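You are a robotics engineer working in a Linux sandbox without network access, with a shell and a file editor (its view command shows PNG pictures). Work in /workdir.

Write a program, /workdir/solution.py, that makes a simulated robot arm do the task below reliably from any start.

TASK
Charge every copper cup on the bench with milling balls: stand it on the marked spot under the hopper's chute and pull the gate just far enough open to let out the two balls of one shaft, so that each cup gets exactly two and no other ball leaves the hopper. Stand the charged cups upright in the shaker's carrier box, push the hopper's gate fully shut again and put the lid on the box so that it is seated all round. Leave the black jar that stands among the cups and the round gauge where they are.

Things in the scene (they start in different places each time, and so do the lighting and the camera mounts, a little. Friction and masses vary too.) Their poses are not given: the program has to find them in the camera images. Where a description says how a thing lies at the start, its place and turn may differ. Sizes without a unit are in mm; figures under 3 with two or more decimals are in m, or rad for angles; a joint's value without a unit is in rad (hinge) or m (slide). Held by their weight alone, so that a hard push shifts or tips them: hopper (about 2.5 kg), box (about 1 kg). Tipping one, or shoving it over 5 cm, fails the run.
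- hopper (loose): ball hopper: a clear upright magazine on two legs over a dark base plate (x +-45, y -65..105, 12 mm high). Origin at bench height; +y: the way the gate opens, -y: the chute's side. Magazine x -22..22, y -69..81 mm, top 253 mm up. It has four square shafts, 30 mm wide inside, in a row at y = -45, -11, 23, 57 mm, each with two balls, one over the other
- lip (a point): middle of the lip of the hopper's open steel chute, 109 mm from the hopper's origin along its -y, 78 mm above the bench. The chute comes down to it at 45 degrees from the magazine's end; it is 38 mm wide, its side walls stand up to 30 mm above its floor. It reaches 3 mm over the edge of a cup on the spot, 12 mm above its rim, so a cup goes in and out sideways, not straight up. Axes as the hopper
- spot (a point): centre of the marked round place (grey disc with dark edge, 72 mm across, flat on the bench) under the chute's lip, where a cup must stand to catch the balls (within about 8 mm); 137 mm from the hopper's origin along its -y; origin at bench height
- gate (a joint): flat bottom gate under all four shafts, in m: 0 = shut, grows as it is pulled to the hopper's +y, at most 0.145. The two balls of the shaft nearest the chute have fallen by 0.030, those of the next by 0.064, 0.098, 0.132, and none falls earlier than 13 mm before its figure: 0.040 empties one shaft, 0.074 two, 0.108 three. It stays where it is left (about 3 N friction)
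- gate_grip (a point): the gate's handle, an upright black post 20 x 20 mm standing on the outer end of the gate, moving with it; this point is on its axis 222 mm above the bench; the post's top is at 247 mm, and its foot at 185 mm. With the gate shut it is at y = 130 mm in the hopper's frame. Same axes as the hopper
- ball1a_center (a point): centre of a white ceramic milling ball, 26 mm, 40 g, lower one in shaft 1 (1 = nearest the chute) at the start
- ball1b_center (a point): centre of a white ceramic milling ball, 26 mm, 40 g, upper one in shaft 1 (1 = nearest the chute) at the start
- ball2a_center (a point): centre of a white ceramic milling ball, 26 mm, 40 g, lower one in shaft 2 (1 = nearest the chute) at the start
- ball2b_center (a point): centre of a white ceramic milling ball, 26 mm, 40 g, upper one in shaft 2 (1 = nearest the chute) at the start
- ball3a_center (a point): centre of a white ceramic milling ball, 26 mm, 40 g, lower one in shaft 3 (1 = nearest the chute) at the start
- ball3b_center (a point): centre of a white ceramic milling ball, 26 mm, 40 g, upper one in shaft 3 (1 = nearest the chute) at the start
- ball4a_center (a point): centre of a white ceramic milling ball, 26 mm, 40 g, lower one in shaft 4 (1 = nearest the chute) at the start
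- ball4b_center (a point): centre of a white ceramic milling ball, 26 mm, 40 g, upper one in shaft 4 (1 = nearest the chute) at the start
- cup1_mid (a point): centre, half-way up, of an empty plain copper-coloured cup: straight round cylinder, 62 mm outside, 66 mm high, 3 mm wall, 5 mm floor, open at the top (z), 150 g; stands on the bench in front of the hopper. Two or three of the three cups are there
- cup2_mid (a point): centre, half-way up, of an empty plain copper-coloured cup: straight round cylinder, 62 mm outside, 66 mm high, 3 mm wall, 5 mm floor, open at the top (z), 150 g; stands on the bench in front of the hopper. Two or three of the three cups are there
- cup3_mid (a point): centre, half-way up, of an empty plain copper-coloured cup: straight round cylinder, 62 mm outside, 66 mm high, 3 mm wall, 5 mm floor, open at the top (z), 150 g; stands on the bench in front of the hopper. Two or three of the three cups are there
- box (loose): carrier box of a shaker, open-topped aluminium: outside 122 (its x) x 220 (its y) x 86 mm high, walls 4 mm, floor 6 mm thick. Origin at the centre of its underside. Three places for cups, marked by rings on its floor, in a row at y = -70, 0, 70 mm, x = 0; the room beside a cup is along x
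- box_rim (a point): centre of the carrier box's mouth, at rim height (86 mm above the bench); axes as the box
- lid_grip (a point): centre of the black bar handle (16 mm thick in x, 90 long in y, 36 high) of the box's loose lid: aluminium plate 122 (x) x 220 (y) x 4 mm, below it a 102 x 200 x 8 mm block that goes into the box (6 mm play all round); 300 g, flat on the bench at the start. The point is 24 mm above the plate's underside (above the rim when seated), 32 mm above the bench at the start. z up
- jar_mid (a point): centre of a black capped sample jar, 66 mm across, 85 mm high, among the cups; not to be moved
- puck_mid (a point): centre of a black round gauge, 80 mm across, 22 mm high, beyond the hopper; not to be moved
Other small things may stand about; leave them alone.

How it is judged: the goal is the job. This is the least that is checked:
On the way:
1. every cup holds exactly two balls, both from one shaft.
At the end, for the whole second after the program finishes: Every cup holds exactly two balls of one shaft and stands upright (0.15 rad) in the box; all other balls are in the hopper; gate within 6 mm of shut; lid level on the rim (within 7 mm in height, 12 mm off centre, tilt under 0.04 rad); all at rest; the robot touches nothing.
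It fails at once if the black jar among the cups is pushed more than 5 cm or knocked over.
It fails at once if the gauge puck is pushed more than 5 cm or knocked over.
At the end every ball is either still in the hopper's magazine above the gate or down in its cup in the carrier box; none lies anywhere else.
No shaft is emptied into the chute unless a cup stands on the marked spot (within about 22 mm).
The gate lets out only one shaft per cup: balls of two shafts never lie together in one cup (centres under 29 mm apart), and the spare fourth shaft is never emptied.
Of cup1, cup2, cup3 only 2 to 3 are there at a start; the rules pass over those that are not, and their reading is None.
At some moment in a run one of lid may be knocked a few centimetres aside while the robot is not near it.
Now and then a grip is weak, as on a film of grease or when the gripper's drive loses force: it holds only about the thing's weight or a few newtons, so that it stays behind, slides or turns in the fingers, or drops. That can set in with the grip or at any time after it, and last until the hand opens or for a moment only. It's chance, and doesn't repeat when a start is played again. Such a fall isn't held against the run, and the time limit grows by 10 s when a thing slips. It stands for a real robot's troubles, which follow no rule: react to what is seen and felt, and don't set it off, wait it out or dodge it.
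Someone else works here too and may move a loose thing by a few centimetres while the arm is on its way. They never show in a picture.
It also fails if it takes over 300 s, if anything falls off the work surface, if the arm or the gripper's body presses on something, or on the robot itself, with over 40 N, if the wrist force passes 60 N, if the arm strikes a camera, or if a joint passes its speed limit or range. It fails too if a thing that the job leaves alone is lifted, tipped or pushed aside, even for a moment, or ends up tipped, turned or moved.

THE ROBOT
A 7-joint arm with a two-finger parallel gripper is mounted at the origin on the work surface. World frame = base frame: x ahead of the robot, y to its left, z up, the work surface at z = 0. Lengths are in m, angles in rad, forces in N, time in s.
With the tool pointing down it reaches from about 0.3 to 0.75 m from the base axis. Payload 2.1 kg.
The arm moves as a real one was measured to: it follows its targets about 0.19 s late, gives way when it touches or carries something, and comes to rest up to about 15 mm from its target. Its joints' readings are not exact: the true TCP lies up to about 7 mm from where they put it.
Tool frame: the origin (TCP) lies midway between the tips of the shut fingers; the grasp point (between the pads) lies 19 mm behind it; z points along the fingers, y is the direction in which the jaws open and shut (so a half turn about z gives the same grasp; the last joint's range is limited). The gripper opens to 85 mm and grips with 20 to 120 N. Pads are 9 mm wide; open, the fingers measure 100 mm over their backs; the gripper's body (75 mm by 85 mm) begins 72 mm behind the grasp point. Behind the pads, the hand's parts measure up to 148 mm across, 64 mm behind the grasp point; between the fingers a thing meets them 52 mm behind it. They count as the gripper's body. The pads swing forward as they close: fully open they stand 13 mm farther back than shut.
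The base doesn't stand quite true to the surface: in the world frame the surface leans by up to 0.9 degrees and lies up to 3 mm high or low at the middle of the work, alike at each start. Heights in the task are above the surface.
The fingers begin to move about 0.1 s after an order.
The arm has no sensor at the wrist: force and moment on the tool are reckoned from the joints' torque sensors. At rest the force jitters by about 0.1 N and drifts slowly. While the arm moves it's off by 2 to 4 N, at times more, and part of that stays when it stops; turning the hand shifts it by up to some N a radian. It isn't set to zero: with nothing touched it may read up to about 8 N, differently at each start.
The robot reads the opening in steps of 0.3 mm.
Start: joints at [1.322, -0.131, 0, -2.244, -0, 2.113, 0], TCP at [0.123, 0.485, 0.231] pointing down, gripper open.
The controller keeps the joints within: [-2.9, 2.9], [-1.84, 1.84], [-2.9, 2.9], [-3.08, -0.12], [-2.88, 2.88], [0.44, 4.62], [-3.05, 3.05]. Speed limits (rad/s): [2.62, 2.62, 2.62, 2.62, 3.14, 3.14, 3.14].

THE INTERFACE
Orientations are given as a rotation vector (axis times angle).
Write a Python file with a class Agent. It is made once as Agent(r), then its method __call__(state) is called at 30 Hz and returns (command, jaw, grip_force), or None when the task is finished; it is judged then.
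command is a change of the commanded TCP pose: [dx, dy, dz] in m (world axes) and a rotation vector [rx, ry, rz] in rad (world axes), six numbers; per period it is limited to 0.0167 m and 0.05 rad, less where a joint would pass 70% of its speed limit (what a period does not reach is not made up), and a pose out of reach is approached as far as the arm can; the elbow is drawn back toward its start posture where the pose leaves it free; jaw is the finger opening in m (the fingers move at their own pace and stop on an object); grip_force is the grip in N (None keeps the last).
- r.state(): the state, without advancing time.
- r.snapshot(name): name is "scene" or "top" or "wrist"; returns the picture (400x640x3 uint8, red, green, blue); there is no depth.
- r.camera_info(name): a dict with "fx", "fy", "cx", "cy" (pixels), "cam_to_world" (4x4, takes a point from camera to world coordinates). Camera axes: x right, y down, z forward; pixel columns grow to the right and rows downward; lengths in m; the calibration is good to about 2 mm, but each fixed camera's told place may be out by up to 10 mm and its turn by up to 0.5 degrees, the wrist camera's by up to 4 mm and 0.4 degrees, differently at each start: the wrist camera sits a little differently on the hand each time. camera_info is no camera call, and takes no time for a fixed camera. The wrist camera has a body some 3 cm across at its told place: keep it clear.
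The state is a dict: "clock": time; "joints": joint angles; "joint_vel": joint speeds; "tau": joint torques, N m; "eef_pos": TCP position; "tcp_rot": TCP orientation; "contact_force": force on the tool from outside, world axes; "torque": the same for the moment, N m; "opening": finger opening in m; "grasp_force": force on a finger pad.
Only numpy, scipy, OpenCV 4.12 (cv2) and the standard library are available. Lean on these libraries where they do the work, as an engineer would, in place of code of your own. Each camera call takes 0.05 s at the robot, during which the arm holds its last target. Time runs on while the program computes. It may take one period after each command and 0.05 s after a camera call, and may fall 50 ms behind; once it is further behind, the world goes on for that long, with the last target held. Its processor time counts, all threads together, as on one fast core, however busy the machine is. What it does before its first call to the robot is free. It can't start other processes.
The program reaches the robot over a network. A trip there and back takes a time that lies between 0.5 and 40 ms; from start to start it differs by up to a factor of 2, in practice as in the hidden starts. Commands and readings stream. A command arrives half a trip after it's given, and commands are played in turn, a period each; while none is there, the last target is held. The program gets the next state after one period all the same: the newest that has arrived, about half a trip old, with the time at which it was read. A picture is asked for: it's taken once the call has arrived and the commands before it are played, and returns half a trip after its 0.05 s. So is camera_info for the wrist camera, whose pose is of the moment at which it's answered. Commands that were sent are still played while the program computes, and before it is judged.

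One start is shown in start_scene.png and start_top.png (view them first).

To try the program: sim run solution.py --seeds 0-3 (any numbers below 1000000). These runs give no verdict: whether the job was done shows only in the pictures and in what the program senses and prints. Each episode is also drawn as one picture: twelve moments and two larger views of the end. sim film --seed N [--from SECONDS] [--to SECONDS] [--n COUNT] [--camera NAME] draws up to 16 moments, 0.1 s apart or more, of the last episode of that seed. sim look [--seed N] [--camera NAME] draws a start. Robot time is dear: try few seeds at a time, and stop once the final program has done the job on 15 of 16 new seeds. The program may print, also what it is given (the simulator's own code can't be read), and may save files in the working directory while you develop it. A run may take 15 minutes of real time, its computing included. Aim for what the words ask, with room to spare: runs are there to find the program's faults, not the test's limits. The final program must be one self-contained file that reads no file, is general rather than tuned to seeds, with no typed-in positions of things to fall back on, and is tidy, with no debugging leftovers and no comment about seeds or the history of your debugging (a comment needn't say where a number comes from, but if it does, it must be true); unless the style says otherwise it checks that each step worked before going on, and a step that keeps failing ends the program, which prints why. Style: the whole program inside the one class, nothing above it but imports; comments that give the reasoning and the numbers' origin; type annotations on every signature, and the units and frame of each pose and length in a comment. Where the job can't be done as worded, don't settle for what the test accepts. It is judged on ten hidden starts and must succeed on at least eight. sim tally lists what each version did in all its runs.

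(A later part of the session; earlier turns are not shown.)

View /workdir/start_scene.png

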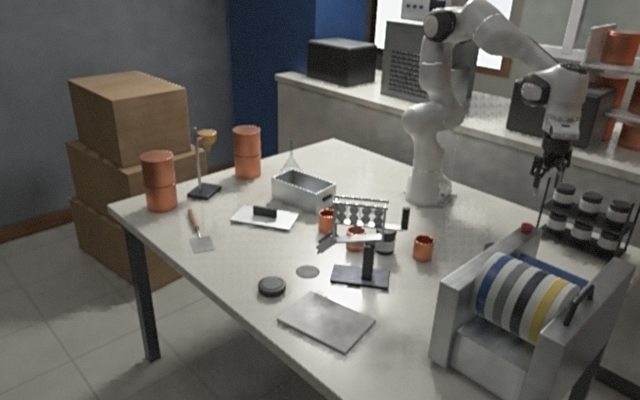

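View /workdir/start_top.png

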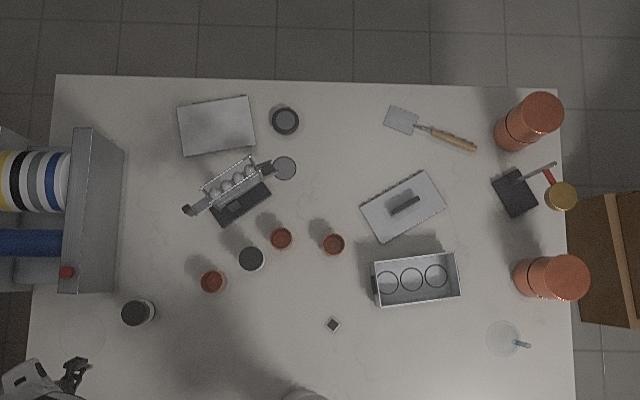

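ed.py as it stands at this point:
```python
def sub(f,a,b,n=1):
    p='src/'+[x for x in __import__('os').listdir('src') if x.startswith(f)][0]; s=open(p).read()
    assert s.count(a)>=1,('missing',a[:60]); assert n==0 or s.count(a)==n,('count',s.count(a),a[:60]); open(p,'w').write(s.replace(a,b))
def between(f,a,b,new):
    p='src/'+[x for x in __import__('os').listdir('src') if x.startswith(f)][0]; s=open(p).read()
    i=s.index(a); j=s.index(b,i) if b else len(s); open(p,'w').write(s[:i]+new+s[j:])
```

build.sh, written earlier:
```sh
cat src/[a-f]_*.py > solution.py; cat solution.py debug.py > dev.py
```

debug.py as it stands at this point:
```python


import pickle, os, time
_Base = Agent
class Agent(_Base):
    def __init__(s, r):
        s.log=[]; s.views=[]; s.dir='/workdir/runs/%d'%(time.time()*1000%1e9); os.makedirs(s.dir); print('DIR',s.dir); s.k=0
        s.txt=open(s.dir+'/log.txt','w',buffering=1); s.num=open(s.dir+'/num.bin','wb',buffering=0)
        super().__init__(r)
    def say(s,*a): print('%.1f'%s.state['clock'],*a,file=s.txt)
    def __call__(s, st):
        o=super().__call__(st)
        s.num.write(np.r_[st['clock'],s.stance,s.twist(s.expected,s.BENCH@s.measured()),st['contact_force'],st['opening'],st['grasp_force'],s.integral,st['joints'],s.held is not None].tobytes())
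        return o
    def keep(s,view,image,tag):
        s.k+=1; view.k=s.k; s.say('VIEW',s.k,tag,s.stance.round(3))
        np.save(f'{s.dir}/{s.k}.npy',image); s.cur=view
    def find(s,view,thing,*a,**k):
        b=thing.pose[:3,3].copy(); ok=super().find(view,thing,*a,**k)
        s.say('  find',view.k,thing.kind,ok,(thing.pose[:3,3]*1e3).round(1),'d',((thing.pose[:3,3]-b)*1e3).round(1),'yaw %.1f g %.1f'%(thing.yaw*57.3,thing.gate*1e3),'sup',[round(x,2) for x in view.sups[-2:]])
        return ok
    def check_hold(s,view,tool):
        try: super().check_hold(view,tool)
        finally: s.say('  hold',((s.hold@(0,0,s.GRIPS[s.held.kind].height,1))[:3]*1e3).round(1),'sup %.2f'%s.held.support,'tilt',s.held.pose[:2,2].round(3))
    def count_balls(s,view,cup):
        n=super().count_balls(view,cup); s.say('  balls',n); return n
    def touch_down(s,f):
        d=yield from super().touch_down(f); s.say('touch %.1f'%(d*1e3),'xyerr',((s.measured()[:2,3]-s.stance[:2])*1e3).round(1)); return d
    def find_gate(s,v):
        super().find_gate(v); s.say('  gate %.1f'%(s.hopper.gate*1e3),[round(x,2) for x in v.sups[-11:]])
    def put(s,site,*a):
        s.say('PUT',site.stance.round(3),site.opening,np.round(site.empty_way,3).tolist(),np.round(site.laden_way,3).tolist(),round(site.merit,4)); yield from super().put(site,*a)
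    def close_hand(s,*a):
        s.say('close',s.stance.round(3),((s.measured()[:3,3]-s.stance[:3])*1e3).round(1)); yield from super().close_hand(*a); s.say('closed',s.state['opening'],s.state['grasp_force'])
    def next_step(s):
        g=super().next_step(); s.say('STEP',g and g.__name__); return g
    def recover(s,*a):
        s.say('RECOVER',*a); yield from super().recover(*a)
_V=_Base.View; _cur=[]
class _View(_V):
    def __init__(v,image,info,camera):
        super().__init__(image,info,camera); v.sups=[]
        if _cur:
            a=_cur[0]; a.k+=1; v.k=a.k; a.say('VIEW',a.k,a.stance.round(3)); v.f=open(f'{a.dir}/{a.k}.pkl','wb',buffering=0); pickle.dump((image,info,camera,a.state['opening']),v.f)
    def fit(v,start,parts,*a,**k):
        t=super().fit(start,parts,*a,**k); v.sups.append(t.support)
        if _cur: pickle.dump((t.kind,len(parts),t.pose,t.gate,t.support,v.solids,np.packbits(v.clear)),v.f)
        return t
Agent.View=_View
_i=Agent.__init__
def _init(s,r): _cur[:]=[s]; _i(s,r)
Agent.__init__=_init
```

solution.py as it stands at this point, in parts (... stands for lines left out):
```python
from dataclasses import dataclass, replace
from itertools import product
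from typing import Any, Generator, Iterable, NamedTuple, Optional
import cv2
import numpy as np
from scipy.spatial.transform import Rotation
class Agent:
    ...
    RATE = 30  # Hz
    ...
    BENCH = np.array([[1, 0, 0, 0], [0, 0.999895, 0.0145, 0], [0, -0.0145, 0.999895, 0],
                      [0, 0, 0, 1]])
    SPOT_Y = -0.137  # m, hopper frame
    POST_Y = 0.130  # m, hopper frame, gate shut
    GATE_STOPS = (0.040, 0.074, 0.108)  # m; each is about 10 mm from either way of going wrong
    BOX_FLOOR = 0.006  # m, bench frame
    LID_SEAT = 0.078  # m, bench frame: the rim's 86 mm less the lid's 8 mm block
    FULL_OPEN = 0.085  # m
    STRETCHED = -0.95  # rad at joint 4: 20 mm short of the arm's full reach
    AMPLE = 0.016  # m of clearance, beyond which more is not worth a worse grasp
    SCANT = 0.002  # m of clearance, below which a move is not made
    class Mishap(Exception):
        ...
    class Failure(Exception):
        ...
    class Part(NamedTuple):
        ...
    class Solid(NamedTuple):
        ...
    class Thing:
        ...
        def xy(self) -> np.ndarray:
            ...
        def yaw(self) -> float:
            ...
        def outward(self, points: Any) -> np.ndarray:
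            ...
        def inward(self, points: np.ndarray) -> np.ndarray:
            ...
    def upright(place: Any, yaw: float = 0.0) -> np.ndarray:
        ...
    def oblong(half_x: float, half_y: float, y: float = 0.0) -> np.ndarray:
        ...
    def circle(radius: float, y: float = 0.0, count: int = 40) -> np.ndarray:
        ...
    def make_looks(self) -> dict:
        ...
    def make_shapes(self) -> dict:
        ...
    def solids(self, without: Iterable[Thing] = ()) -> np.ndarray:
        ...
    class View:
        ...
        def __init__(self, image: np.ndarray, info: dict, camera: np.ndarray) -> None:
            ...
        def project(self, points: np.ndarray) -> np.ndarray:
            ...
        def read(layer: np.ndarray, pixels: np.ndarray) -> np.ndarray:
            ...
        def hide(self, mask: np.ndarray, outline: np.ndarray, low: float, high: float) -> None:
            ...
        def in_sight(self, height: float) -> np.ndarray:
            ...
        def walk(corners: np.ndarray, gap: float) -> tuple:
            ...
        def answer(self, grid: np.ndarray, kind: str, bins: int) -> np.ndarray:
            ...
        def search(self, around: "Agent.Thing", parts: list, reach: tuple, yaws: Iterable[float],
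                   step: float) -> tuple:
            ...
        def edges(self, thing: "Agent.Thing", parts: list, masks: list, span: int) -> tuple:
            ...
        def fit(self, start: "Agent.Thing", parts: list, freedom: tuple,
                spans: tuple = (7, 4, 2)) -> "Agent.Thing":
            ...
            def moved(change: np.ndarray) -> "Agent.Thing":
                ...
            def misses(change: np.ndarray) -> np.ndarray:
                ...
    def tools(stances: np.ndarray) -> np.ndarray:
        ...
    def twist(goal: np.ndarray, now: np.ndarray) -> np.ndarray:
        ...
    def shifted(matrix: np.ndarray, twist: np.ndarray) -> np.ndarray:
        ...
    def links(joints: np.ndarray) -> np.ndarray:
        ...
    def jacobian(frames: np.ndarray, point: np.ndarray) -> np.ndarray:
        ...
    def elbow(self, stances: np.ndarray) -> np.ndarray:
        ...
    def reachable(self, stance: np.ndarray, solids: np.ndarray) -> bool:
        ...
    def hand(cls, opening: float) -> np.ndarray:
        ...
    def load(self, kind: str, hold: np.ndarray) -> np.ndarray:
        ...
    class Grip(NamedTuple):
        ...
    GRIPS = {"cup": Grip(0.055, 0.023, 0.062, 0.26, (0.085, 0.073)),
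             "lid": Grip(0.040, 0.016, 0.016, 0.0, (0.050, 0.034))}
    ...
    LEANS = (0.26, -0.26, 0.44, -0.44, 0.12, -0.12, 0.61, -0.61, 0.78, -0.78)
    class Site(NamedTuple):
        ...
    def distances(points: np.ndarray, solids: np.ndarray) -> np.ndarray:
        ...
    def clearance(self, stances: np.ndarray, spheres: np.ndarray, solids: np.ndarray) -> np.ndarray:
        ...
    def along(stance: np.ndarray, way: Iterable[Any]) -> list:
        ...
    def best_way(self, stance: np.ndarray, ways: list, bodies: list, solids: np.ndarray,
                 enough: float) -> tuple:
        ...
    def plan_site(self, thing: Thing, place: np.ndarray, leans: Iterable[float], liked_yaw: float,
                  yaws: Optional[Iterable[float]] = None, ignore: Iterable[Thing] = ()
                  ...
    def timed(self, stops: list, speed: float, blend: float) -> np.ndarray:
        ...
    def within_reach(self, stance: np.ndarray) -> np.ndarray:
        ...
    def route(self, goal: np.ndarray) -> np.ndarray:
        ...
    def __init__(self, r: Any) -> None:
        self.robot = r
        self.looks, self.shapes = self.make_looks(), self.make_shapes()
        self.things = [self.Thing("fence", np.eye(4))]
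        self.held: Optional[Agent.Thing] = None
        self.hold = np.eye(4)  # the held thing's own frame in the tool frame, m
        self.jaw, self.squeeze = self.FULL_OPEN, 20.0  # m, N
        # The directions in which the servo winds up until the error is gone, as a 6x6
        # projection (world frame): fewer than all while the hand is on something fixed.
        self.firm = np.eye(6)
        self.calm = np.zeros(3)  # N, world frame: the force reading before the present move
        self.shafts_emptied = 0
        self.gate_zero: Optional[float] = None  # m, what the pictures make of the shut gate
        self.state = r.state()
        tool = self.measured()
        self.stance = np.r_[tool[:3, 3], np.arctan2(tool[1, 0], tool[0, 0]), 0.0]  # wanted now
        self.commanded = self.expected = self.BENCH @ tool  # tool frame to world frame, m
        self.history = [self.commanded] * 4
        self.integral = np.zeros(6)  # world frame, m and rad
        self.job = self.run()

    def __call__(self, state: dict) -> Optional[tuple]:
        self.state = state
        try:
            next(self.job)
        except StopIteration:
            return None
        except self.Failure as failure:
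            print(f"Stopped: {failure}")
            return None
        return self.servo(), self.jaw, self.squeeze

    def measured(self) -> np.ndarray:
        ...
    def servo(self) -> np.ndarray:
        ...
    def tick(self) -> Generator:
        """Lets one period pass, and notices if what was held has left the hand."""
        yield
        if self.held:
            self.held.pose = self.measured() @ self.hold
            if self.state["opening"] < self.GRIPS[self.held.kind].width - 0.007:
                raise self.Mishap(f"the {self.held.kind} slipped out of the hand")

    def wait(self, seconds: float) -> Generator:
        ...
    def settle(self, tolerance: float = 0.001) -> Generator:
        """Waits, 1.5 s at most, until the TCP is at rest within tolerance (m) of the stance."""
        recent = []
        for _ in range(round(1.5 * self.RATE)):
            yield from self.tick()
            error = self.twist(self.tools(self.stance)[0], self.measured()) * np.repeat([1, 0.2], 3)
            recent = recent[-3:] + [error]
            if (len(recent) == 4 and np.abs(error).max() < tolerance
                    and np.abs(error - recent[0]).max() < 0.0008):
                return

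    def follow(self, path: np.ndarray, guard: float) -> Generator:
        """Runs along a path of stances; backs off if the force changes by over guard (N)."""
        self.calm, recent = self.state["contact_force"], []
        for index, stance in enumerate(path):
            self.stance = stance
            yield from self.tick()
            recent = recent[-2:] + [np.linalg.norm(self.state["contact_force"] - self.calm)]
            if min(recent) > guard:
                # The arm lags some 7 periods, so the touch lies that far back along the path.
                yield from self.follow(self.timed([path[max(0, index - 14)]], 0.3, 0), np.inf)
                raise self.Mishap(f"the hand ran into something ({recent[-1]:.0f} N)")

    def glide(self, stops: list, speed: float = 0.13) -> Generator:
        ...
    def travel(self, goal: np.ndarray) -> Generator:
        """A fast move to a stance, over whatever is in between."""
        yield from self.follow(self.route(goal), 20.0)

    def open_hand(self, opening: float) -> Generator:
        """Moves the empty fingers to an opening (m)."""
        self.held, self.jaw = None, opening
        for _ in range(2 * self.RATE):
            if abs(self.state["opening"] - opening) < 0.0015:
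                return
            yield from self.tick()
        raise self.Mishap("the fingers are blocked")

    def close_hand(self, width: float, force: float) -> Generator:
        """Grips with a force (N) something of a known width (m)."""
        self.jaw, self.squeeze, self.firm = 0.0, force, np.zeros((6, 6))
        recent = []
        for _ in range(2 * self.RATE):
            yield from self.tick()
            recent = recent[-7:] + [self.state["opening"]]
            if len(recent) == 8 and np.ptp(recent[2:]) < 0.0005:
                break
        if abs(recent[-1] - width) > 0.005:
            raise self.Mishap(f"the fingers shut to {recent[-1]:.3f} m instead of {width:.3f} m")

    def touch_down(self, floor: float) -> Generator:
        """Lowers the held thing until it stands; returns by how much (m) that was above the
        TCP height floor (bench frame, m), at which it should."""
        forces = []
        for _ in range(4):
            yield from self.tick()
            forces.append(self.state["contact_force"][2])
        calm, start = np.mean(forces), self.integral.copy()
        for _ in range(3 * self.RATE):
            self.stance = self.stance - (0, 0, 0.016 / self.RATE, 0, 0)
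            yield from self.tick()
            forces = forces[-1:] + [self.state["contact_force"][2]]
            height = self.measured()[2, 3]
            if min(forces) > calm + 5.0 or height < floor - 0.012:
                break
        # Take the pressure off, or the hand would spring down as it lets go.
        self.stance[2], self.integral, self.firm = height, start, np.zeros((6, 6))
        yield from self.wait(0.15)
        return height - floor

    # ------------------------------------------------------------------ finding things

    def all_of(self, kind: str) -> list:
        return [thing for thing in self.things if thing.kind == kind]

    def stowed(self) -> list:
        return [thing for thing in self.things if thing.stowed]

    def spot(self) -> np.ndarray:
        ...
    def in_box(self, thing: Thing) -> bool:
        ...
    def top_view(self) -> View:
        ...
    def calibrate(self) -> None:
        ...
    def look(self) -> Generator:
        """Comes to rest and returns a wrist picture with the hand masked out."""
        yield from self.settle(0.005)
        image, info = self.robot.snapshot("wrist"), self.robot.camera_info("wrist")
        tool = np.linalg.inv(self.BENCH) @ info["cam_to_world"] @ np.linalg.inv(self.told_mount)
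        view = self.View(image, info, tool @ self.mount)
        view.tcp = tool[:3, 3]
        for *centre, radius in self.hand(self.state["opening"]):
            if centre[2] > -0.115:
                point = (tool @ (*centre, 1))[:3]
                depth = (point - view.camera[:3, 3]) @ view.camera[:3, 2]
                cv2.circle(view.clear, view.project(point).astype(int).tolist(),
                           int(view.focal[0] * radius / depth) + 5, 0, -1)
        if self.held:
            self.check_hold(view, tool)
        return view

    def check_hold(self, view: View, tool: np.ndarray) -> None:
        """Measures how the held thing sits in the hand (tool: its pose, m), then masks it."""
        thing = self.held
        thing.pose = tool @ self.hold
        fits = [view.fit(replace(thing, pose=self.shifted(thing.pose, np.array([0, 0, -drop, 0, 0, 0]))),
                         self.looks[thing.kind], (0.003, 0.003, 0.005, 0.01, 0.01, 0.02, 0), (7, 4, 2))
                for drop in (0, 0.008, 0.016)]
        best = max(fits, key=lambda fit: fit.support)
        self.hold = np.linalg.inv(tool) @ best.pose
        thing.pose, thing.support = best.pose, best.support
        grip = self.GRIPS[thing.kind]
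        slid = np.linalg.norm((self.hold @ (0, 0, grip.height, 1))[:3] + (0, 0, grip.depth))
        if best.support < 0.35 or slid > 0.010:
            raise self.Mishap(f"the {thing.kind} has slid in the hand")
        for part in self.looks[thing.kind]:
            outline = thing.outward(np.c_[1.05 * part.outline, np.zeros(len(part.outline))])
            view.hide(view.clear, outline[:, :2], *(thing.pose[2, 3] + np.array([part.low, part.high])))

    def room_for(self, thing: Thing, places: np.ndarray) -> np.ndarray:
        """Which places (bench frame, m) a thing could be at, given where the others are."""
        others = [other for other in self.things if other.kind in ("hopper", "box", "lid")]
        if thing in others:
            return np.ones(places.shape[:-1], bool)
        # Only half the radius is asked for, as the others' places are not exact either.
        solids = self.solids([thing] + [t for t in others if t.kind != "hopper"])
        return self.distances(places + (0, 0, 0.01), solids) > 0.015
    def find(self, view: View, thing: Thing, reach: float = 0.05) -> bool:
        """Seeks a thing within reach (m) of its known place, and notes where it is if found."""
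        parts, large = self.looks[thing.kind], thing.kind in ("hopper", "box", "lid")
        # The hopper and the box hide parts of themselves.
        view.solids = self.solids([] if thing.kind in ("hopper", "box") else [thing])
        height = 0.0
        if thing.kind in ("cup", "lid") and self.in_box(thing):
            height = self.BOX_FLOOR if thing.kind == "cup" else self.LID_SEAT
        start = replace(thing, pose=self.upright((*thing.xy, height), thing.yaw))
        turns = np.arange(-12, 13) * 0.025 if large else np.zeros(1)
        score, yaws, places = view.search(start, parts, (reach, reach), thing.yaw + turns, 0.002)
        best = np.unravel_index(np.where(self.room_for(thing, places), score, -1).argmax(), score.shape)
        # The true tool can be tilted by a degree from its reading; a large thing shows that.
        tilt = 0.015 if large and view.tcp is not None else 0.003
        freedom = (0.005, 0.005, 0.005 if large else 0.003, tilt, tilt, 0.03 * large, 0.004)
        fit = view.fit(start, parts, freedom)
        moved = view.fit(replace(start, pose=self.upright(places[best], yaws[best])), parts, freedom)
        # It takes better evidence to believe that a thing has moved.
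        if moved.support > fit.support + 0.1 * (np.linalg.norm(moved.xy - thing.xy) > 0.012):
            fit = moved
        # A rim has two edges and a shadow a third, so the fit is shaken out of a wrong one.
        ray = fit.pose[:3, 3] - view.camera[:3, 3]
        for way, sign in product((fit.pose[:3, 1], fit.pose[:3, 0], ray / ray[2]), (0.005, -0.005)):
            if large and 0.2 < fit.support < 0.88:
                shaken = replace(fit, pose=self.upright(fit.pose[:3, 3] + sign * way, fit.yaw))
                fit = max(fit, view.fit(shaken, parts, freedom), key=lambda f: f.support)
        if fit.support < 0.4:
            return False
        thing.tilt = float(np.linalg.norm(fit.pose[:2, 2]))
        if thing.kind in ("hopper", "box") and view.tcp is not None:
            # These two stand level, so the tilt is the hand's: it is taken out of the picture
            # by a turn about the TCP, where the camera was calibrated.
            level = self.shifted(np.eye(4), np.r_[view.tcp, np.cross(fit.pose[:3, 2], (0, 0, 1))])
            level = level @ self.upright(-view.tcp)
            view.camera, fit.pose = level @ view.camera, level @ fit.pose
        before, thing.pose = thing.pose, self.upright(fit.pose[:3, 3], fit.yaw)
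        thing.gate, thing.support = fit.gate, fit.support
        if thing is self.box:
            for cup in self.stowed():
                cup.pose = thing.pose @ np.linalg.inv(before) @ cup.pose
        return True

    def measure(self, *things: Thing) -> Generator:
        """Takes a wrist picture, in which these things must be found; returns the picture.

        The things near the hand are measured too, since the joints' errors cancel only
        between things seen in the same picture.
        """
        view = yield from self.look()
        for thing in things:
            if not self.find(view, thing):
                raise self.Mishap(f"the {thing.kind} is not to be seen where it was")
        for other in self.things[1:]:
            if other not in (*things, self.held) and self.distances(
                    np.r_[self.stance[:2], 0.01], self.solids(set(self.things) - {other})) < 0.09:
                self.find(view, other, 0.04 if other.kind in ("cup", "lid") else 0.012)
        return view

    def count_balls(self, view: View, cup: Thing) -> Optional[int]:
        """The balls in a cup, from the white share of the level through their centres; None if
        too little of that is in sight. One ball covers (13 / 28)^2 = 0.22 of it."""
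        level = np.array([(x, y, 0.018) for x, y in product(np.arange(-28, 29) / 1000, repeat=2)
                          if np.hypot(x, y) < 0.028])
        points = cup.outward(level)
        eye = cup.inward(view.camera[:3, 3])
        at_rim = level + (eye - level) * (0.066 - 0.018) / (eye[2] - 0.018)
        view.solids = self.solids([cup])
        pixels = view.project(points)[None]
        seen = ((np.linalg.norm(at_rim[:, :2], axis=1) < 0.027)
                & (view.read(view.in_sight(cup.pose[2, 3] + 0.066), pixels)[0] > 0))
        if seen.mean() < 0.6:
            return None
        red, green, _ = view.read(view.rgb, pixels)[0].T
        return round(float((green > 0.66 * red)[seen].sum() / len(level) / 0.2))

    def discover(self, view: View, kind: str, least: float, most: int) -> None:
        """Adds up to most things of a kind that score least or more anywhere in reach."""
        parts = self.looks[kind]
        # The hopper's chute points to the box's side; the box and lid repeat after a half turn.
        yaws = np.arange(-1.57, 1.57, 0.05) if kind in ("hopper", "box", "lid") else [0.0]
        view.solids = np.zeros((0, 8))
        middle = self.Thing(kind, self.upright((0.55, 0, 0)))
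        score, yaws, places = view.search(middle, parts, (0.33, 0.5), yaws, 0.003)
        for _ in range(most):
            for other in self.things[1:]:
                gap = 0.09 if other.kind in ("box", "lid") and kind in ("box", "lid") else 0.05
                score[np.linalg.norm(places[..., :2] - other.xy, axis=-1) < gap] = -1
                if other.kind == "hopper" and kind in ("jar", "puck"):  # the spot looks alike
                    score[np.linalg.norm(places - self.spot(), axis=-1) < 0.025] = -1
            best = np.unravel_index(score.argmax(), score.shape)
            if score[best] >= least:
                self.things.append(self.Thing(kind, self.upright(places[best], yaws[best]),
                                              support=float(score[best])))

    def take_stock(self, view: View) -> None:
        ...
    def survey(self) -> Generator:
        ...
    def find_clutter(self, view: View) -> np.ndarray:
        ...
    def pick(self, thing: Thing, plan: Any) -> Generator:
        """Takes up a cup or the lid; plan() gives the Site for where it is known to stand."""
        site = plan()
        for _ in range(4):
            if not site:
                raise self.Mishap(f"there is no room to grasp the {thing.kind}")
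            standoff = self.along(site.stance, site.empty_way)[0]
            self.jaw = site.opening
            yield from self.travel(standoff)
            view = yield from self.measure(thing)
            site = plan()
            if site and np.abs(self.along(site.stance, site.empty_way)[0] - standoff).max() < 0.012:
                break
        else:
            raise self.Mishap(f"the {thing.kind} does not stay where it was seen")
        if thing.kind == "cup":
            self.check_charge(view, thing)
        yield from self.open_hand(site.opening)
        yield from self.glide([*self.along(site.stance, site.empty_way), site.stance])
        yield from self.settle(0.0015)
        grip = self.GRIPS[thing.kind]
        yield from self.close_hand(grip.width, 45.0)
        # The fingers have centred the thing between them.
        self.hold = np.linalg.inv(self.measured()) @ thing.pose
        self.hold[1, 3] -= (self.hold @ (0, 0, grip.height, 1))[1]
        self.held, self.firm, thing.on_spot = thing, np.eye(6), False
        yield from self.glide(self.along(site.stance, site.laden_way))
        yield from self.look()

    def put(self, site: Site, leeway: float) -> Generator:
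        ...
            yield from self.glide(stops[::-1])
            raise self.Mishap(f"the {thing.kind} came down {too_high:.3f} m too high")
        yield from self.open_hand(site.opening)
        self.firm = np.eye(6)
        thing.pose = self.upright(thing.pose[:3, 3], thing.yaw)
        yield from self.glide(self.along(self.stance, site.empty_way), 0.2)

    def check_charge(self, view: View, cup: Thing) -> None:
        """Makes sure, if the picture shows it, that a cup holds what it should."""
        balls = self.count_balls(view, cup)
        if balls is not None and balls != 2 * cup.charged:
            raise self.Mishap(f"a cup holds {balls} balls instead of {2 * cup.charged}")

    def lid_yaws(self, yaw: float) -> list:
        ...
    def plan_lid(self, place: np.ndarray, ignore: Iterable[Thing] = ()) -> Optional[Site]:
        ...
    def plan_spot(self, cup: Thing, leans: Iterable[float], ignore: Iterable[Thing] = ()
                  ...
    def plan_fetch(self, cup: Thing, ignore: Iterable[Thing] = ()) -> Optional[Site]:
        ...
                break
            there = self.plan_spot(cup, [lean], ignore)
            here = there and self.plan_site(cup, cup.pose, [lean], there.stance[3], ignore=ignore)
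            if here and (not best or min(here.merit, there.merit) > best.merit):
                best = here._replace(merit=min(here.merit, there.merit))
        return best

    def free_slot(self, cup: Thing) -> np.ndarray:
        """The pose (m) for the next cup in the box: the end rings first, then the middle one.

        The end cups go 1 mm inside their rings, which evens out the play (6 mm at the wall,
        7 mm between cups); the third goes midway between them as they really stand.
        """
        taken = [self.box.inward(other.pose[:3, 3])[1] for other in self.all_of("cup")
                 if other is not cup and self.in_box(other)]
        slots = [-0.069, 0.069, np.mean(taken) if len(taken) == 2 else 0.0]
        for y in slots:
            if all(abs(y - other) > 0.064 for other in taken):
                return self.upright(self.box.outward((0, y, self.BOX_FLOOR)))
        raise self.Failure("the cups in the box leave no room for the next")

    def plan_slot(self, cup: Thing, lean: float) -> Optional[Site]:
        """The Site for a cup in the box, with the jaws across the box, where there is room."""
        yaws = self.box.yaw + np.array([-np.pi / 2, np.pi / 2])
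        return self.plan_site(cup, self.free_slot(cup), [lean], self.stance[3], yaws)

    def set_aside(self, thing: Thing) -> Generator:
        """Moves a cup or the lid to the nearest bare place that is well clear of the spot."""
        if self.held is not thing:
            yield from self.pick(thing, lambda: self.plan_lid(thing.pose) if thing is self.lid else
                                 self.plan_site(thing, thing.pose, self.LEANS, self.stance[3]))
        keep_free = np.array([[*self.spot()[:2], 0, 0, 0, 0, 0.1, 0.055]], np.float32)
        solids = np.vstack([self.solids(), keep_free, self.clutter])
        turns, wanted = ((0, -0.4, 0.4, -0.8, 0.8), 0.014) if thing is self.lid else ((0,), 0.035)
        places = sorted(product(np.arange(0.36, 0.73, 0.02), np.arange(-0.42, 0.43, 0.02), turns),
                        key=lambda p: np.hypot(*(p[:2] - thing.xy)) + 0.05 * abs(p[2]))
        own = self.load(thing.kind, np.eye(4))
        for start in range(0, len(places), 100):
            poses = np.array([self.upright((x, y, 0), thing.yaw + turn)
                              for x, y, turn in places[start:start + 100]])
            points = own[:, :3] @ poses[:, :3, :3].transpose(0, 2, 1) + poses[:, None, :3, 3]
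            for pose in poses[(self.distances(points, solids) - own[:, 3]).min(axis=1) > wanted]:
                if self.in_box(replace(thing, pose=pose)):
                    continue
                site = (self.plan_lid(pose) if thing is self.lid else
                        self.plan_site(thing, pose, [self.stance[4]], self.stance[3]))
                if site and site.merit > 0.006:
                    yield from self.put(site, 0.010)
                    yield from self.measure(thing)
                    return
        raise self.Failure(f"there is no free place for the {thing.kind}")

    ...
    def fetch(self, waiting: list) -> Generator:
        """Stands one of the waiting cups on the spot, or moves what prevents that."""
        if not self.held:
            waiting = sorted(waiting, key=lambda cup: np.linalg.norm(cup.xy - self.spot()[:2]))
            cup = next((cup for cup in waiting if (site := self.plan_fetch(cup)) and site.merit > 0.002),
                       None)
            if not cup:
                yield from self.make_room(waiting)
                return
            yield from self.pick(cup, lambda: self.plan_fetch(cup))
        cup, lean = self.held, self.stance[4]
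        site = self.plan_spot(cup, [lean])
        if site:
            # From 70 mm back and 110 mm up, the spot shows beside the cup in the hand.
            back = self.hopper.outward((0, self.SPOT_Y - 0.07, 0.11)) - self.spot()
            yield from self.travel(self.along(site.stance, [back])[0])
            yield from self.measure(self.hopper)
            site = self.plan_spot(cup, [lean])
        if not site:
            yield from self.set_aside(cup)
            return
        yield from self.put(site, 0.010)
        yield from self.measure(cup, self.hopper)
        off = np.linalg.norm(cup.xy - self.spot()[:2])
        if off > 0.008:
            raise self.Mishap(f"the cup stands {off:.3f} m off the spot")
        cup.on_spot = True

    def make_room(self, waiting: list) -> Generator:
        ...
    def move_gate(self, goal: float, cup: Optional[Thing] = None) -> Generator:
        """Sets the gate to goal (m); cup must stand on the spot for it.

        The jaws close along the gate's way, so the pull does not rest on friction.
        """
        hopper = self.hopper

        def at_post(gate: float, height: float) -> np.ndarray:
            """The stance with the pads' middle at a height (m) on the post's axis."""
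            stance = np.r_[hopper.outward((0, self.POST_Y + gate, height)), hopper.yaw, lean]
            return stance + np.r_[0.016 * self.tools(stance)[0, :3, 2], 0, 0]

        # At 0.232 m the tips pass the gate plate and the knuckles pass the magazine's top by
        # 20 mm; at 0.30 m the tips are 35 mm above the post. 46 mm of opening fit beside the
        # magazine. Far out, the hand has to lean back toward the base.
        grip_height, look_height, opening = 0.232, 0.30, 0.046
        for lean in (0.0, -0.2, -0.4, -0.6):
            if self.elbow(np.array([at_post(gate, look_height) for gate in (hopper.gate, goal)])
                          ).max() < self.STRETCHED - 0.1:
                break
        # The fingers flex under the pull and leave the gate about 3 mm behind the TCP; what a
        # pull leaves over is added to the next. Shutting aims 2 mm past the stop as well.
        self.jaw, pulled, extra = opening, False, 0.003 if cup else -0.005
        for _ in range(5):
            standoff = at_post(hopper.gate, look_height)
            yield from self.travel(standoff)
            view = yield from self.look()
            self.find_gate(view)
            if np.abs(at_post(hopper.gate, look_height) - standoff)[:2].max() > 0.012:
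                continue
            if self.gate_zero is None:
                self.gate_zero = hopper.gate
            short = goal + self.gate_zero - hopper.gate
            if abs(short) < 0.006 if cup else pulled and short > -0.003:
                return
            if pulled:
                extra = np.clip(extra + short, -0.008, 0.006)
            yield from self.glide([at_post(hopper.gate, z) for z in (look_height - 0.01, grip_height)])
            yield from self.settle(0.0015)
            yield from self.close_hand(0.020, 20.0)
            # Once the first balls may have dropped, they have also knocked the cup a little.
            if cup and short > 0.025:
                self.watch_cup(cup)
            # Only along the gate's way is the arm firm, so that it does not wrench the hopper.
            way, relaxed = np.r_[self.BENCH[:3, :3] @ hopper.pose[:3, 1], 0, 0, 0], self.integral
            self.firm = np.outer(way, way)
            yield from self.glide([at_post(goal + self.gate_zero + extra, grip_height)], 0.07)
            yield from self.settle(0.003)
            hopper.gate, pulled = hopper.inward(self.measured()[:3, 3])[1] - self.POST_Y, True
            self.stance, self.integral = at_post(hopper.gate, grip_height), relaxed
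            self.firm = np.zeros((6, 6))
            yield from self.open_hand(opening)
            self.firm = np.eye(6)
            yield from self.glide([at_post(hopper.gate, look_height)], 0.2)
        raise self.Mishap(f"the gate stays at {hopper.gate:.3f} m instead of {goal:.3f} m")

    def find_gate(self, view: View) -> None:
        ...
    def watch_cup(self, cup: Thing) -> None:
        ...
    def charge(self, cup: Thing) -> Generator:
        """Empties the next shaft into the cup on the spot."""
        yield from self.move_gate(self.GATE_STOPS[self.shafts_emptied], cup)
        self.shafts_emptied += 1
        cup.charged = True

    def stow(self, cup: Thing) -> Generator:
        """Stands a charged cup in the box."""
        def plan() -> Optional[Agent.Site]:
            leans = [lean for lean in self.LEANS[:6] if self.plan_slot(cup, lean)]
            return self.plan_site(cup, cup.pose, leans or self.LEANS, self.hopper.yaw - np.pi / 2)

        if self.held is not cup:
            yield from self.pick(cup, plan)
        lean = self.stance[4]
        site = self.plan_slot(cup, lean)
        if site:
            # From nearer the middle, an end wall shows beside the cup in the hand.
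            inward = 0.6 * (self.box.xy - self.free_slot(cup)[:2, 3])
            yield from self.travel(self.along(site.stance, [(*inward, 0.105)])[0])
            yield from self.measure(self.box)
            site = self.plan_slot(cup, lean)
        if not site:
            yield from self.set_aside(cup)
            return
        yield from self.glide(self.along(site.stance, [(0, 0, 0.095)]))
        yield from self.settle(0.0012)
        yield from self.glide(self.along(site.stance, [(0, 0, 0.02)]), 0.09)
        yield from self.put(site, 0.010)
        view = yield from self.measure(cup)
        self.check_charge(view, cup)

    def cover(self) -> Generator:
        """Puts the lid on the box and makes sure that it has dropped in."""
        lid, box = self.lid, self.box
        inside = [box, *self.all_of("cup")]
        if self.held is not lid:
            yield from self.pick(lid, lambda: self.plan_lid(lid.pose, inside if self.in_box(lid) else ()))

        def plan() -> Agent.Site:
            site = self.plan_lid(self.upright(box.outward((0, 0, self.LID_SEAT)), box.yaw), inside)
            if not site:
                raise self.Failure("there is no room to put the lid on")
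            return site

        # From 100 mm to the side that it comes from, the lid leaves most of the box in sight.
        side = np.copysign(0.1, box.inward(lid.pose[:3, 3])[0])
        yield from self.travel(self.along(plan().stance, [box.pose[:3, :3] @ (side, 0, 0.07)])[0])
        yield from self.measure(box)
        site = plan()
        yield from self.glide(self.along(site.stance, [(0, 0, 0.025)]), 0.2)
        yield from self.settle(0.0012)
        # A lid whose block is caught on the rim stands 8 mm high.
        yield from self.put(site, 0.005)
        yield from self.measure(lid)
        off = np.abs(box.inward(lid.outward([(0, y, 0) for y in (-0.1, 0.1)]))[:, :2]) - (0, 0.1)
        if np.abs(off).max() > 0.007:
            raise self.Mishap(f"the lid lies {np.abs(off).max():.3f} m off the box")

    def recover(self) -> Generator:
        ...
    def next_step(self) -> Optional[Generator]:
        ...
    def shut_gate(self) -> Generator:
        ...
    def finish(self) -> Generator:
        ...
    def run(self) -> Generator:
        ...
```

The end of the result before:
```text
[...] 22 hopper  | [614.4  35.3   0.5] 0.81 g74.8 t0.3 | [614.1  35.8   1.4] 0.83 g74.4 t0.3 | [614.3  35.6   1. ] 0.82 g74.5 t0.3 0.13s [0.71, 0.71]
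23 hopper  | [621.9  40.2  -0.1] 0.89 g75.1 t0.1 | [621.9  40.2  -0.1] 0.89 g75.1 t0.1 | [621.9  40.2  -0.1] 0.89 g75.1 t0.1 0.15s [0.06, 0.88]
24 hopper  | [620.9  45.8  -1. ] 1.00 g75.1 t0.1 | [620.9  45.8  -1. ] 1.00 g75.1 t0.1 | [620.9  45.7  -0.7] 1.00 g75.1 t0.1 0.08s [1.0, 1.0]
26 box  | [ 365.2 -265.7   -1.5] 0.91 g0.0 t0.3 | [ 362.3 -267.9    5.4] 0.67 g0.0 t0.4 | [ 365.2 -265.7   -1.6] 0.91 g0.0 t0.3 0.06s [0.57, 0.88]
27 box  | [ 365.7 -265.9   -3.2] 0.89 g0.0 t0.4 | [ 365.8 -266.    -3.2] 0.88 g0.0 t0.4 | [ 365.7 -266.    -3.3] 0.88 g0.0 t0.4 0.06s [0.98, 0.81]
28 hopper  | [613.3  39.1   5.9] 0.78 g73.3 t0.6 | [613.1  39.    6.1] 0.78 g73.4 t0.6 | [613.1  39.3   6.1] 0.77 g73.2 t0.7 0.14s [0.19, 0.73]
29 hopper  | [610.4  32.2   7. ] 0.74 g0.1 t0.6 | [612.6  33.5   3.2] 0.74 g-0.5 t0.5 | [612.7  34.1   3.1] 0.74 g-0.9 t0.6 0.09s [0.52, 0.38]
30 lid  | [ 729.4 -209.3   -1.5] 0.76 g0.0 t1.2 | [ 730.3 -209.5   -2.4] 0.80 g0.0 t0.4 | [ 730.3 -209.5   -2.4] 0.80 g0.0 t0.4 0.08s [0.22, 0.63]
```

```bash
cd /workdir; python3 - <<'E'
from ed import *
between('e',"        # A rim has two edges",'        if fit.support < 0.4:','''        # A rim has two edges and a shadow a third, so the fit is shaken out of a wrong one.
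        ray = fit.pose[:3, 3] - view.camera[:3, 3]
        ways = (-ray / ray[2], fit.pose[:3, 1], fit.pose[:3, 0])
        for size, way, sign in product((0.005, 0.009), ways, (1, -1)):
            if large and 0.2 < fit.support < (0.88 if size < 0.006 else 0.75):
                shaken = replace(fit, pose=self.upright(fit.pose[:3, 3] + sign * size * way, fit.yaw))
                fit = max(fit, view.fit(shaken, parts, freedom), key=lambda f: f.support)
''')
sub('e','''        red, green, _ = view.read(view.rgb, pixels)[0].T
        return round(float((green > 0.66 * red)[seen].sum() / len(level) / 0.2))''','''        # The copper's tint varies with the light and the balls mirror it, so a ball is what
        # is much paler than the reddest part of this same cup.
        red, green, _ = view.read(view.rgb, pixels)[0][seen].T
        paleness = green / np.maximum(red, 0.01)
        copper = np.percentile(paleness, 15)
        return round(float((paleness > copper + 0.42 * (1 - copper)).sum() / len(level) / 0.21))''')
between('e','    def check_hold','        for part in self.looks[thing.kind]:','''    def check_hold(self, view: View, tool: np.ndarray) -> None:
        """Measures how the held thing sits in the hand (tool: its pose, m), then masks it."""
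        thing = self.held
        thing.pose = tool @ self.hold
        # A cup hangs from the pads and stays upright, but the lid can pitch between them.
        freedom = (0.003, 0.003, 0.005, 0.04 if thing is self.lid else 0.01, 0.01, 0.02, 0)
        starts = [(drop, 0.0) for drop in (0, 0.006, 0.012, 0.018, 0.024)]
        if thing is self.lid:
            starts += product((0.005, 0.015), (-0.16, -0.08, 0.08, 0.16))
        best = replace(thing, support=0.0)
        for drop, pitch in starts:
            if best.support < 0.65:
                start = self.shifted(thing.pose, np.r_[0, 0, -drop, pitch * thing.pose[:3, 0]])
                fit = view.fit(replace(thing, pose=start), self.looks[thing.kind], freedom)
                best = max(best, fit, key=lambda f: f.support)
        thing.support = best.support
        if best.support < 0.35:
            self.failing = True
            raise self.Mishap(f"the {thing.kind} has turned in the hand")
        thing.pose, self.hold = best.pose, np.linalg.inv(tool) @ best.pose
''')
between('e','        for other in self.things[1:]:\n            if other not in','        return view','''        for other in self.things[1:]:
            gap = self.distances(np.r_[self.stance[:2], 0.01], self.solids(set(self.things) - {other}))
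            if other in (*things, self.held) or other.stowed or gap > 0.09:
                continue
            # Without its handle in sight, the lid is too easily mistaken for its shadow.
            handle = view.project(other.outward([[(0, y, 0.05) for y in (-0.04, 0, 0.04)]]))
            if other is not self.lid or view.read(view.clear, handle).sum() >= 2:
                self.find(view, other, 0.05 if other.kind in ("cup", "lid") else 0.012)
''')
sub('e','''    def count_balls''','''    def glance(self) -> None:
        """Notes from the top, where the arm does not hide them, if the lid or a waiting cup
        has been shifted by more than that camera's error."""
        view = self.top_view()
        for thing in [self.lid, *self.all_of("cup")]:
            known = thing.pose
            if thing is not self.held and not (thing.on_spot or self.in_box(thing)):
                found = self.find(view, thing, 0.07 if thing is self.lid else 0.045)
                if not (found and thing.support > 0.55 and np.linalg.norm(thing.xy - known[:2, 3]) > 0.018):
                    thing.pose = known

    def count_balls''')
# moving
sub('d','''        self.calm = np.zeros(3)  # N, world frame: the force reading before the present move
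''','''        self.failing = False  # the grip on the held thing has been seen or felt to be weak
''')
sub('d','''        tool = self.measured()
        self.stance''','''        self.calm = self.state["contact_force"]  # N, world frame: the reading's slow drift
        tool = self.measured()
        self.stance''')
sub('d','''        self.state = state
        try:''','''        self.state = state
        self.calm = self.calm + np.clip(state["contact_force"] - self.calm, -4, 4) / self.RATE
        try:''')
sub('d','self.calm, recent = self.state["contact_force"], []','recent = []')
sub('d','''        """Lets one period pass, and notices if what was held has left the hand."""''','''        """Lets one period pass, and notices if the grip weakens or what it held is gone."""''')
sub('d','''            if self.state["opening"] < self.GRIPS''','''            self.failing |= self.state["grasp_force"] < 0.6 * self.squeeze
            if self.state["opening"] < self.GRIPS''')
sub('d','''    def follow(self, path: np.ndarray, guard: float) -> Generator:
        """Runs along a path of stances; backs off if the force changes by over guard (N)."""''','''    def straight_down(self) -> Optional[np.ndarray]:
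        """The stance with the held thing on the bench below it, if there is room for that."""
        stance = self.stance - (0, 0, (self.tools(self.stance)[0] @ self.hold)[2, 3], 0, 0)
        spheres = np.vstack([self.hand(self.FULL_OPEN), self.load(self.held.kind, self.hold)])
        solids = np.vstack([self.solids(), self.clutter])
        over_box = self.in_box(replace(self.held, pose=self.tools(stance)[0] @ self.hold))
        if over_box or self.clearance(np.linspace(stance, self.stance, 8), spheres, solids).min() < 0.01:
            return None
        return stance

    def follow(self, path: np.ndarray, guard: float, bail: bool = False) -> Generator:
        """Runs along a path of stances; backs off if the force changes by over guard (N).

        With bail, a failing grip ends the move as soon as there is bare bench below.
        """''')
sub('d','''            recent = recent[-2:] + [np.linalg.norm(self.state["contact_force"] - self.calm)]''','''            if bail and self.held and self.failing and self.straight_down() is not None:
                raise self.Mishap(f"the grip on the {self.held.kind} is failing")
            recent = recent[-2:] + [np.linalg.norm(self.state["contact_force"] - self.calm)]''')
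sub('d','self.follow(self.route(goal), 20.0)','self.follow(self.route(goal), 20.0, bail=True)')
sub('d','self.held, self.jaw = None, opening','self.held, self.jaw, self.failing = None, opening, False')
between('d','    def touch_down',None,'''    def touch_down(self, floor: float) -> Generator:
        """Lowers the held thing until it stands; returns by how much (m) that was above the
        TCP height floor (bench frame, m), at which it should.

        Hand and arm give way, so a good landing reads 1 to 7 mm low.
        """
        forces = []
        for _ in range(4):
            yield from self.tick()
            forces.append(self.state["contact_force"][2])
        calm, start = np.mean(forces), self.integral
        for _ in range(3 * self.RATE):
            self.stance = self.stance - (0, 0, 0.016 / self.RATE, 0, 0)
            yield from self.tick()
            forces = forces[-1:] + [self.state["contact_force"][2]]
            height = self.measured()[2, 3]
            if min(forces) > calm + 5.0 or height < floor - 0.010:
                break
        # Take the pressure off, or the hand would spring down as it lets go.
        self.stance[2], self.integral, self.firm = height, start, np.zeros((6, 6))
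        yield from self.wait(0.15)
        return height - floor

''')
# task
between('f','        self.held, self.firm, thing.on_spot','    def check_charge','''        self.held, thing.on_spot, thing.stowed = thing, False, False
        # Pictures before and after a short lift show whether the thing creeps in the fingers.
        yield from self.look()
        gripped, self.firm = self.hold, np.eye(6)
        yield from self.glide(self.along(site.stance, site.laden_way))
        yield from self.look()
        creep = self.twist(self.hold, gripped)[:3]
        if self.failing or np.linalg.norm(creep) > 0.002:
            self.failing = False
            yield from self.put(site._replace(stance=site.stance + (0, 0, creep[2], 0, 0)), np.inf)
            raise self.Mishap(f"the grip on the {thing.kind} was weak")

    def put(self, site: Site, leeway: float = 0.005) -> Generator:
        """Sets the held thing down at a site, lets go and draws back.

        If it meets something more than leeway (m) too high, it is lifted again instead,
        unless the reason is that it has slid down in the fingers.
        """
        thing = self.held
        stops = self.along(site.stance, [*site.laden_way[::-1], (0, 0, 0.005)])
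        if np.abs(stops[0] - self.stance).max() > 0.002:
            yield from self.travel(stops[0])
        yield from self.glide(stops[1:], 0.08)
        yield from self.settle(0.0012)
        too_high = yield from self.touch_down(site.stance[2])
        if too_high > leeway:
            planned = self.hold
            yield from self.look()
            if too_high - self.twist(self.hold, planned)[2] > leeway:
                self.firm = np.eye(6)
                yield from self.glide(stops[::-1])
                raise self.Mishap(f"the {thing.kind} came down {too_high:.3f} m too high")
        yield from self.open_hand(site.opening)
        self.firm = np.eye(6)
        thing.pose = self.upright(thing.pose[:3, 3], thing.yaw)
        yield from self.glide(self.along(self.stance, site.empty_way), 0.2)

''')
sub('f','self.put(site, 0.010)','self.put(site)',0)
sub('f','''        # A lid whose block is caught on the rim stands 8 mm high.
        yield from self.put(site, 0.005)
        yield from self.measure(lid)
        off = np.abs(box.inward(lid.outward([(0, y, 0) for y in (-0.1, 0.1)]))[:, :2]) - (0, 0.1)
        if np.abs(off).max() > 0.007:
            raise self.Mishap(f"the lid lies {np.abs(off).max():.3f} m off the box")
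''','''        yield from self.put(site)
        # The block has 6 mm of play. Caught on the rim, it is further off than that and tilts
        # the lid by 0.04 rad or more. The box is now hidden, so its last pose has to serve.
        view = yield from self.look()
        if not self.find(view, lid):
            raise self.Mishap("the lid is not to be seen on the box")
        off = np.abs(np.abs(box.inward(lid.outward([(0, y, 0) for y in (-0.1, 0.1)]))[:, :2]) - (0, 0.1))
        if off.max() > 0.008 or lid.tilt > 0.034:
            raise self.Mishap(f"the lid lies {off.max():.3f} m off the box, tilted by {lid.tilt:.2f} rad")
        self.covered = True
''')
between('f','        taken = [','        slots =','''        taken = [self.box.inward(other.pose[:3, 3])[1] for other in self.stowed()]
''')
sub('f','''        view = yield from self.measure(cup)
        self.check_charge(view, cup)
''','''        view = yield from self.measure(self.box, cup)
        self.accept(view, cup)

    def accept(self, view: View, cup: Thing) -> None:
        """Counts a charged cup as stowed if it stands in the box where it leaves room for
        those still to come."""
        self.check_charge(view, cup)
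        y = self.box.inward(cup.pose[:3, 3])[1]
        cups = len(self.all_of("cup"))
        # The middle cup needs 62 mm and 3 mm of play on each side.
        needed = 0.0 if len(self.stowed()) == cups - 1 else 0.065 if cups == 3 else 0.01
        if not self.in_box(cup) or abs(y) < needed:
            raise self.Mishap("a cup is not on its place in the box")
        cup.stowed = True
''')
sub('f','''        slots = [-0.069, 0.069, np.mean(taken) if len(taken) == 2 else 0.0]
        for y in slots:
            if all(abs(y - other) > 0.064 for other in taken):
                return self.upright(self.box.outward((0, y, self.BOX_FLOOR)))
        raise self.Failure("the cups in the box leave no room for the next")
''','''        y = np.mean(taken) if len(taken) == 2 else np.copysign(0.069, -sum(taken) if taken else -1)
        return self.upright(self.box.outward((0, y, self.BOX_FLOOR)))
''')
sub('f','def free_slot(self, cup: Thing)','def free_slot(self)'); sub('f','self.free_slot(cup)','self.free_slot()',0)
sub('f','''        cup.charged = True
''','''        # The balls knock the cup 10 to 20 mm on, away from the chute.
        cup.charged, cup.on_spot = True, False
        cup.pose = self.shifted(cup.pose, np.r_[-0.013 * self.hopper.pose[:3, 1], 0, 0, 0])
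''')
sub('f','''        # The fingers flex under the pull and leave the gate about 3 mm behind the TCP; what a
        # pull leaves over is added to the next. Shutting aims 2 mm past the stop as well.
        self.jaw, pulled, extra = opening, False, 0.003 if cup else -0.005''','''        # Fingers and arm flex under the pull and leave the gate about 4 mm behind the TCP's
        # reading; what one pull leaves over is added to the next.
        self.jaw, pulled, extra = opening, False, 0.004 if cup else -0.004''')
sub('f','pulled and short > -0.003','pulled and short > -0.0035')
between('f','    def recover',None,'''    def set_down(self) -> Generator:
        """Stands the held thing on the bench at once, so that it can be gripped afresh."""
        thing, stance = self.held, self.straight_down()
        if stance is None:
            self.failing = False
            yield from self.set_aside(thing)
            return
        yield from self.follow(self.timed(self.along(stance, [(0, 0, 0.012)]), 0.35, 0), 12.0)
        yield from self.touch_down(stance[2])
        yield from self.open_hand(self.GRIPS[thing.kind].openings[0])
        self.firm = np.eye(6)
        thing.pose = self.upright(thing.pose[:3, 3], thing.yaw)
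        yield from self.glide(self.along(self.stance, [-0.07 * self.measured()[:3, 2]]), 0.2)

    def seek(self, thing: Thing) -> Generator:
        """Finds a thing again that has fallen or is not where it was, from higher and higher."""
        self.jaw = self.FULL_OPEN
        for height, reach in ((0.16, 0.08), (0.34, 0.2)):
            spheres, solids = self.hand(self.FULL_OPEN), self.solids([thing])
            options = np.array([self.within_reach(np.r_[thing.xy, height, self.stance[3] + turn, lean])
                                for turn, lean in ((0, self.stance[4]), (0, 0.26), (0, -0.26))])
            roomy = options[self.clearance(options, spheres, solids) > 0.015]
            if len(roomy):
                yield from self.travel(roomy[0])
                view = yield from self.look()
                if self.find(view, thing, reach):
                    self.lost = None
                    if thing.charged and self.in_box(thing):
                        self.find(view, self.box)
                        self.accept(view, thing)
                    return
        raise self.Mishap(f"the {thing.kind} is not to be seen standing anywhere near")

    def next_step(self) -> Optional[Generator]:
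        """The step that the state of things calls for; None once the job is done."""
        self.firm = np.eye(6)
        if self.held and self.state["opening"] < self.GRIPS[self.held.kind].width - 0.007:
            self.lost, self.held, self.failing = self.held, None, False
            self.lost.pose = self.upright((*self.lost.xy, 0), self.lost.yaw)
        if self.held and self.failing:
            return self.set_down()
        if self.lost:
            return self.seek(self.lost)
        if self.covered:
            return None
        self.glance()
        cups = [cup for cup in self.all_of("cup") if not cup.stowed]
        if cups and self.held is self.lid:
            return self.set_aside(self.lid)
        for cup in cups:
            if cup.charged:
                return self.stow(cup)
        for cup in cups:
            if cup.on_spot:
                return self.charge(cup)
        if cups:
            return self.fetch(cups)
        return self.cover() if self.gate_shut else self.shut_gate()

    def shut_gate(self) -> Generator:
        yield from self.move_gate(0.0)
        self.gate_shut = True

    def run(self) -> Generator:
        """The whole job, step by step. After a mishap the next step is chosen afresh."""
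        yield from self.survey()
        progress, mishaps = None, 0
        while step := self.next_step():
            try:
                yield from step
            except self.Mishap as mishap:
                reached = (self.shafts_emptied, len(self.stowed()), self.gate_shut)
                progress, mishaps = reached, 1 + mishaps * (reached == progress)
                if mishaps == 6:
                    raise self.Failure(f"six tries brought no progress; last, {mishap}") from mishap
                print(f"{self.state['clock']:.0f} s: {mishap}; trying again")
        print(f"Done: {self.shafts_emptied} cups charged and boxed, gate shut, lid seated.")
''')
sub('d','''        self.shafts_emptied = 0
''','''        self.lost: Optional[Agent.Thing] = None  # a thing that has to be found again
        self.shafts_emptied, self.gate_shut, self.covered = 0, False, False
''')
sub('e','''                raise self.Mishap(f"the {thing.kind} is not to be seen where it was")''','''                if not self.held and thing.kind in ("cup", "lid"):
                    self.lost = thing
                raise self.Mishap(f"the {thing.kind} is not to be seen where it was")''')
s=open('debug.py').read()
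s=s.replace('''    def recover(s,*a):
        s.say('RECOVER',*a); yield from super().recover(*a)
''','').replace("'sup',[round(x,2) for x in view.sups[-2:]]","'sup %.2f tilt %.3f'%(thing.support,thing.tilt) if ok else [round(x,2) for x in view.sups[-2:]]")
s=s.replace("_V=_Base.View","def _mi(s,m):\n    Exception.__init__(s,m); _cur[0].say('MISHAP',m)\n_Base.Mishap.__init__=_mi\nnp.set_printoptions(suppress=True,linewidth=200)\n_V=_Base.View")
open('debug.py','w').write(s)
E
sh build.sh; sim run dev.py --seeds 1-4
```

```text
seed 1: ran (42.84 s, 6.98 s of it while the program computed)
  peaks (forces smoothed over 0.04 s; joint_speed as a share of its limit): {'wrist_N': 9.9, 'joint_speed': 0.43}
  printed:
    DIR /workdir/runs/226877559
    36 s: a cup holds 1 balls instead of 2; trying again
    37 s: a cup holds 1 balls instead of 2; trying again
    38 s: a cup holds 1 balls instead of 2; trying again
    39 s: a cup holds 1 balls instead of 2; trying again
    40 s: a cup holds 1 balls instead of 2; trying again
    Stopped: six tries brought no progress; last, a cup holds 1 balls instead of 2
seed 2: ran (128.37 s, 8.83 s of it while the program computed)
  peaks (forces smoothed over 0.04 s; joint_speed as a share of its limit): {'wrist_N': 10.5, 'joint_speed': 0.45}; upsets: ['cup1 was moved 19 mm at 11.5 s', 'lid knocked at 50.4 s']
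  printed:
    DIR /workdir/runs/226877811
    110 s: the lid has turned in the hand; trying again
    Done: 2 cups charged and boxed, gate shut, lid seated.
seed 3: ran (220.44 s, 15.4 s of it while the program computed)
  peaks (forces smoothed over 0.04 s; joint_speed as a share of its limit): {'wrist_N': 12.48, 'joint_speed': 0.54}; upsets: ['cup1 was moved 25 mm at 8.8 s', 'lid knocked at 44.3 s']
  printed:
    DIR /workdir/runs/226877879
    44 s: the grip on the cup was weak; trying again
    98 s: a cup is not on its place in the box; trying again
    108 s: the cup does not stay where it was seen; trying again
    118 s: the cup does not stay where it was seen; trying again
    128 s: the cup does not stay where it was seen; trying again
    Done: 3 cups charged and boxed, gate shut, lid seated.
seed 4: ran (195.24 s, 11.93 s of it while the program computed)
  peaks (forces smoothed over 0.04 s; joint_speed as a share of its limit): {'wrist_N': 13.47, 'joint_speed': 0.5}
  printed:
    DIR /workdir/runs/226877588
    16 s: the grip on the cup was weak; trying again
    82 s: a cup holds 1 balls instead of 2; trying again
    97 s: a cup is not on its place in the box; trying again
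    121 s: the grip on the cup was weak; trying again
    149 s: the cup has turned in the hand; trying again
    150 s: the grip on the cup is failing; trying again
    Done: 3 cups charged and boxed, gate shut, lid seated.
seed 1 drawn, picture: /workdir/pics/film_13_1.png
seed 2 drawn, picture: /workdir/pics/film_13_2.png
seed 3 drawn, picture: /workdir/pics/film_13_3.png
seed 4 drawn, picture: /workdir/pics/film_13_4.png
4 run
```

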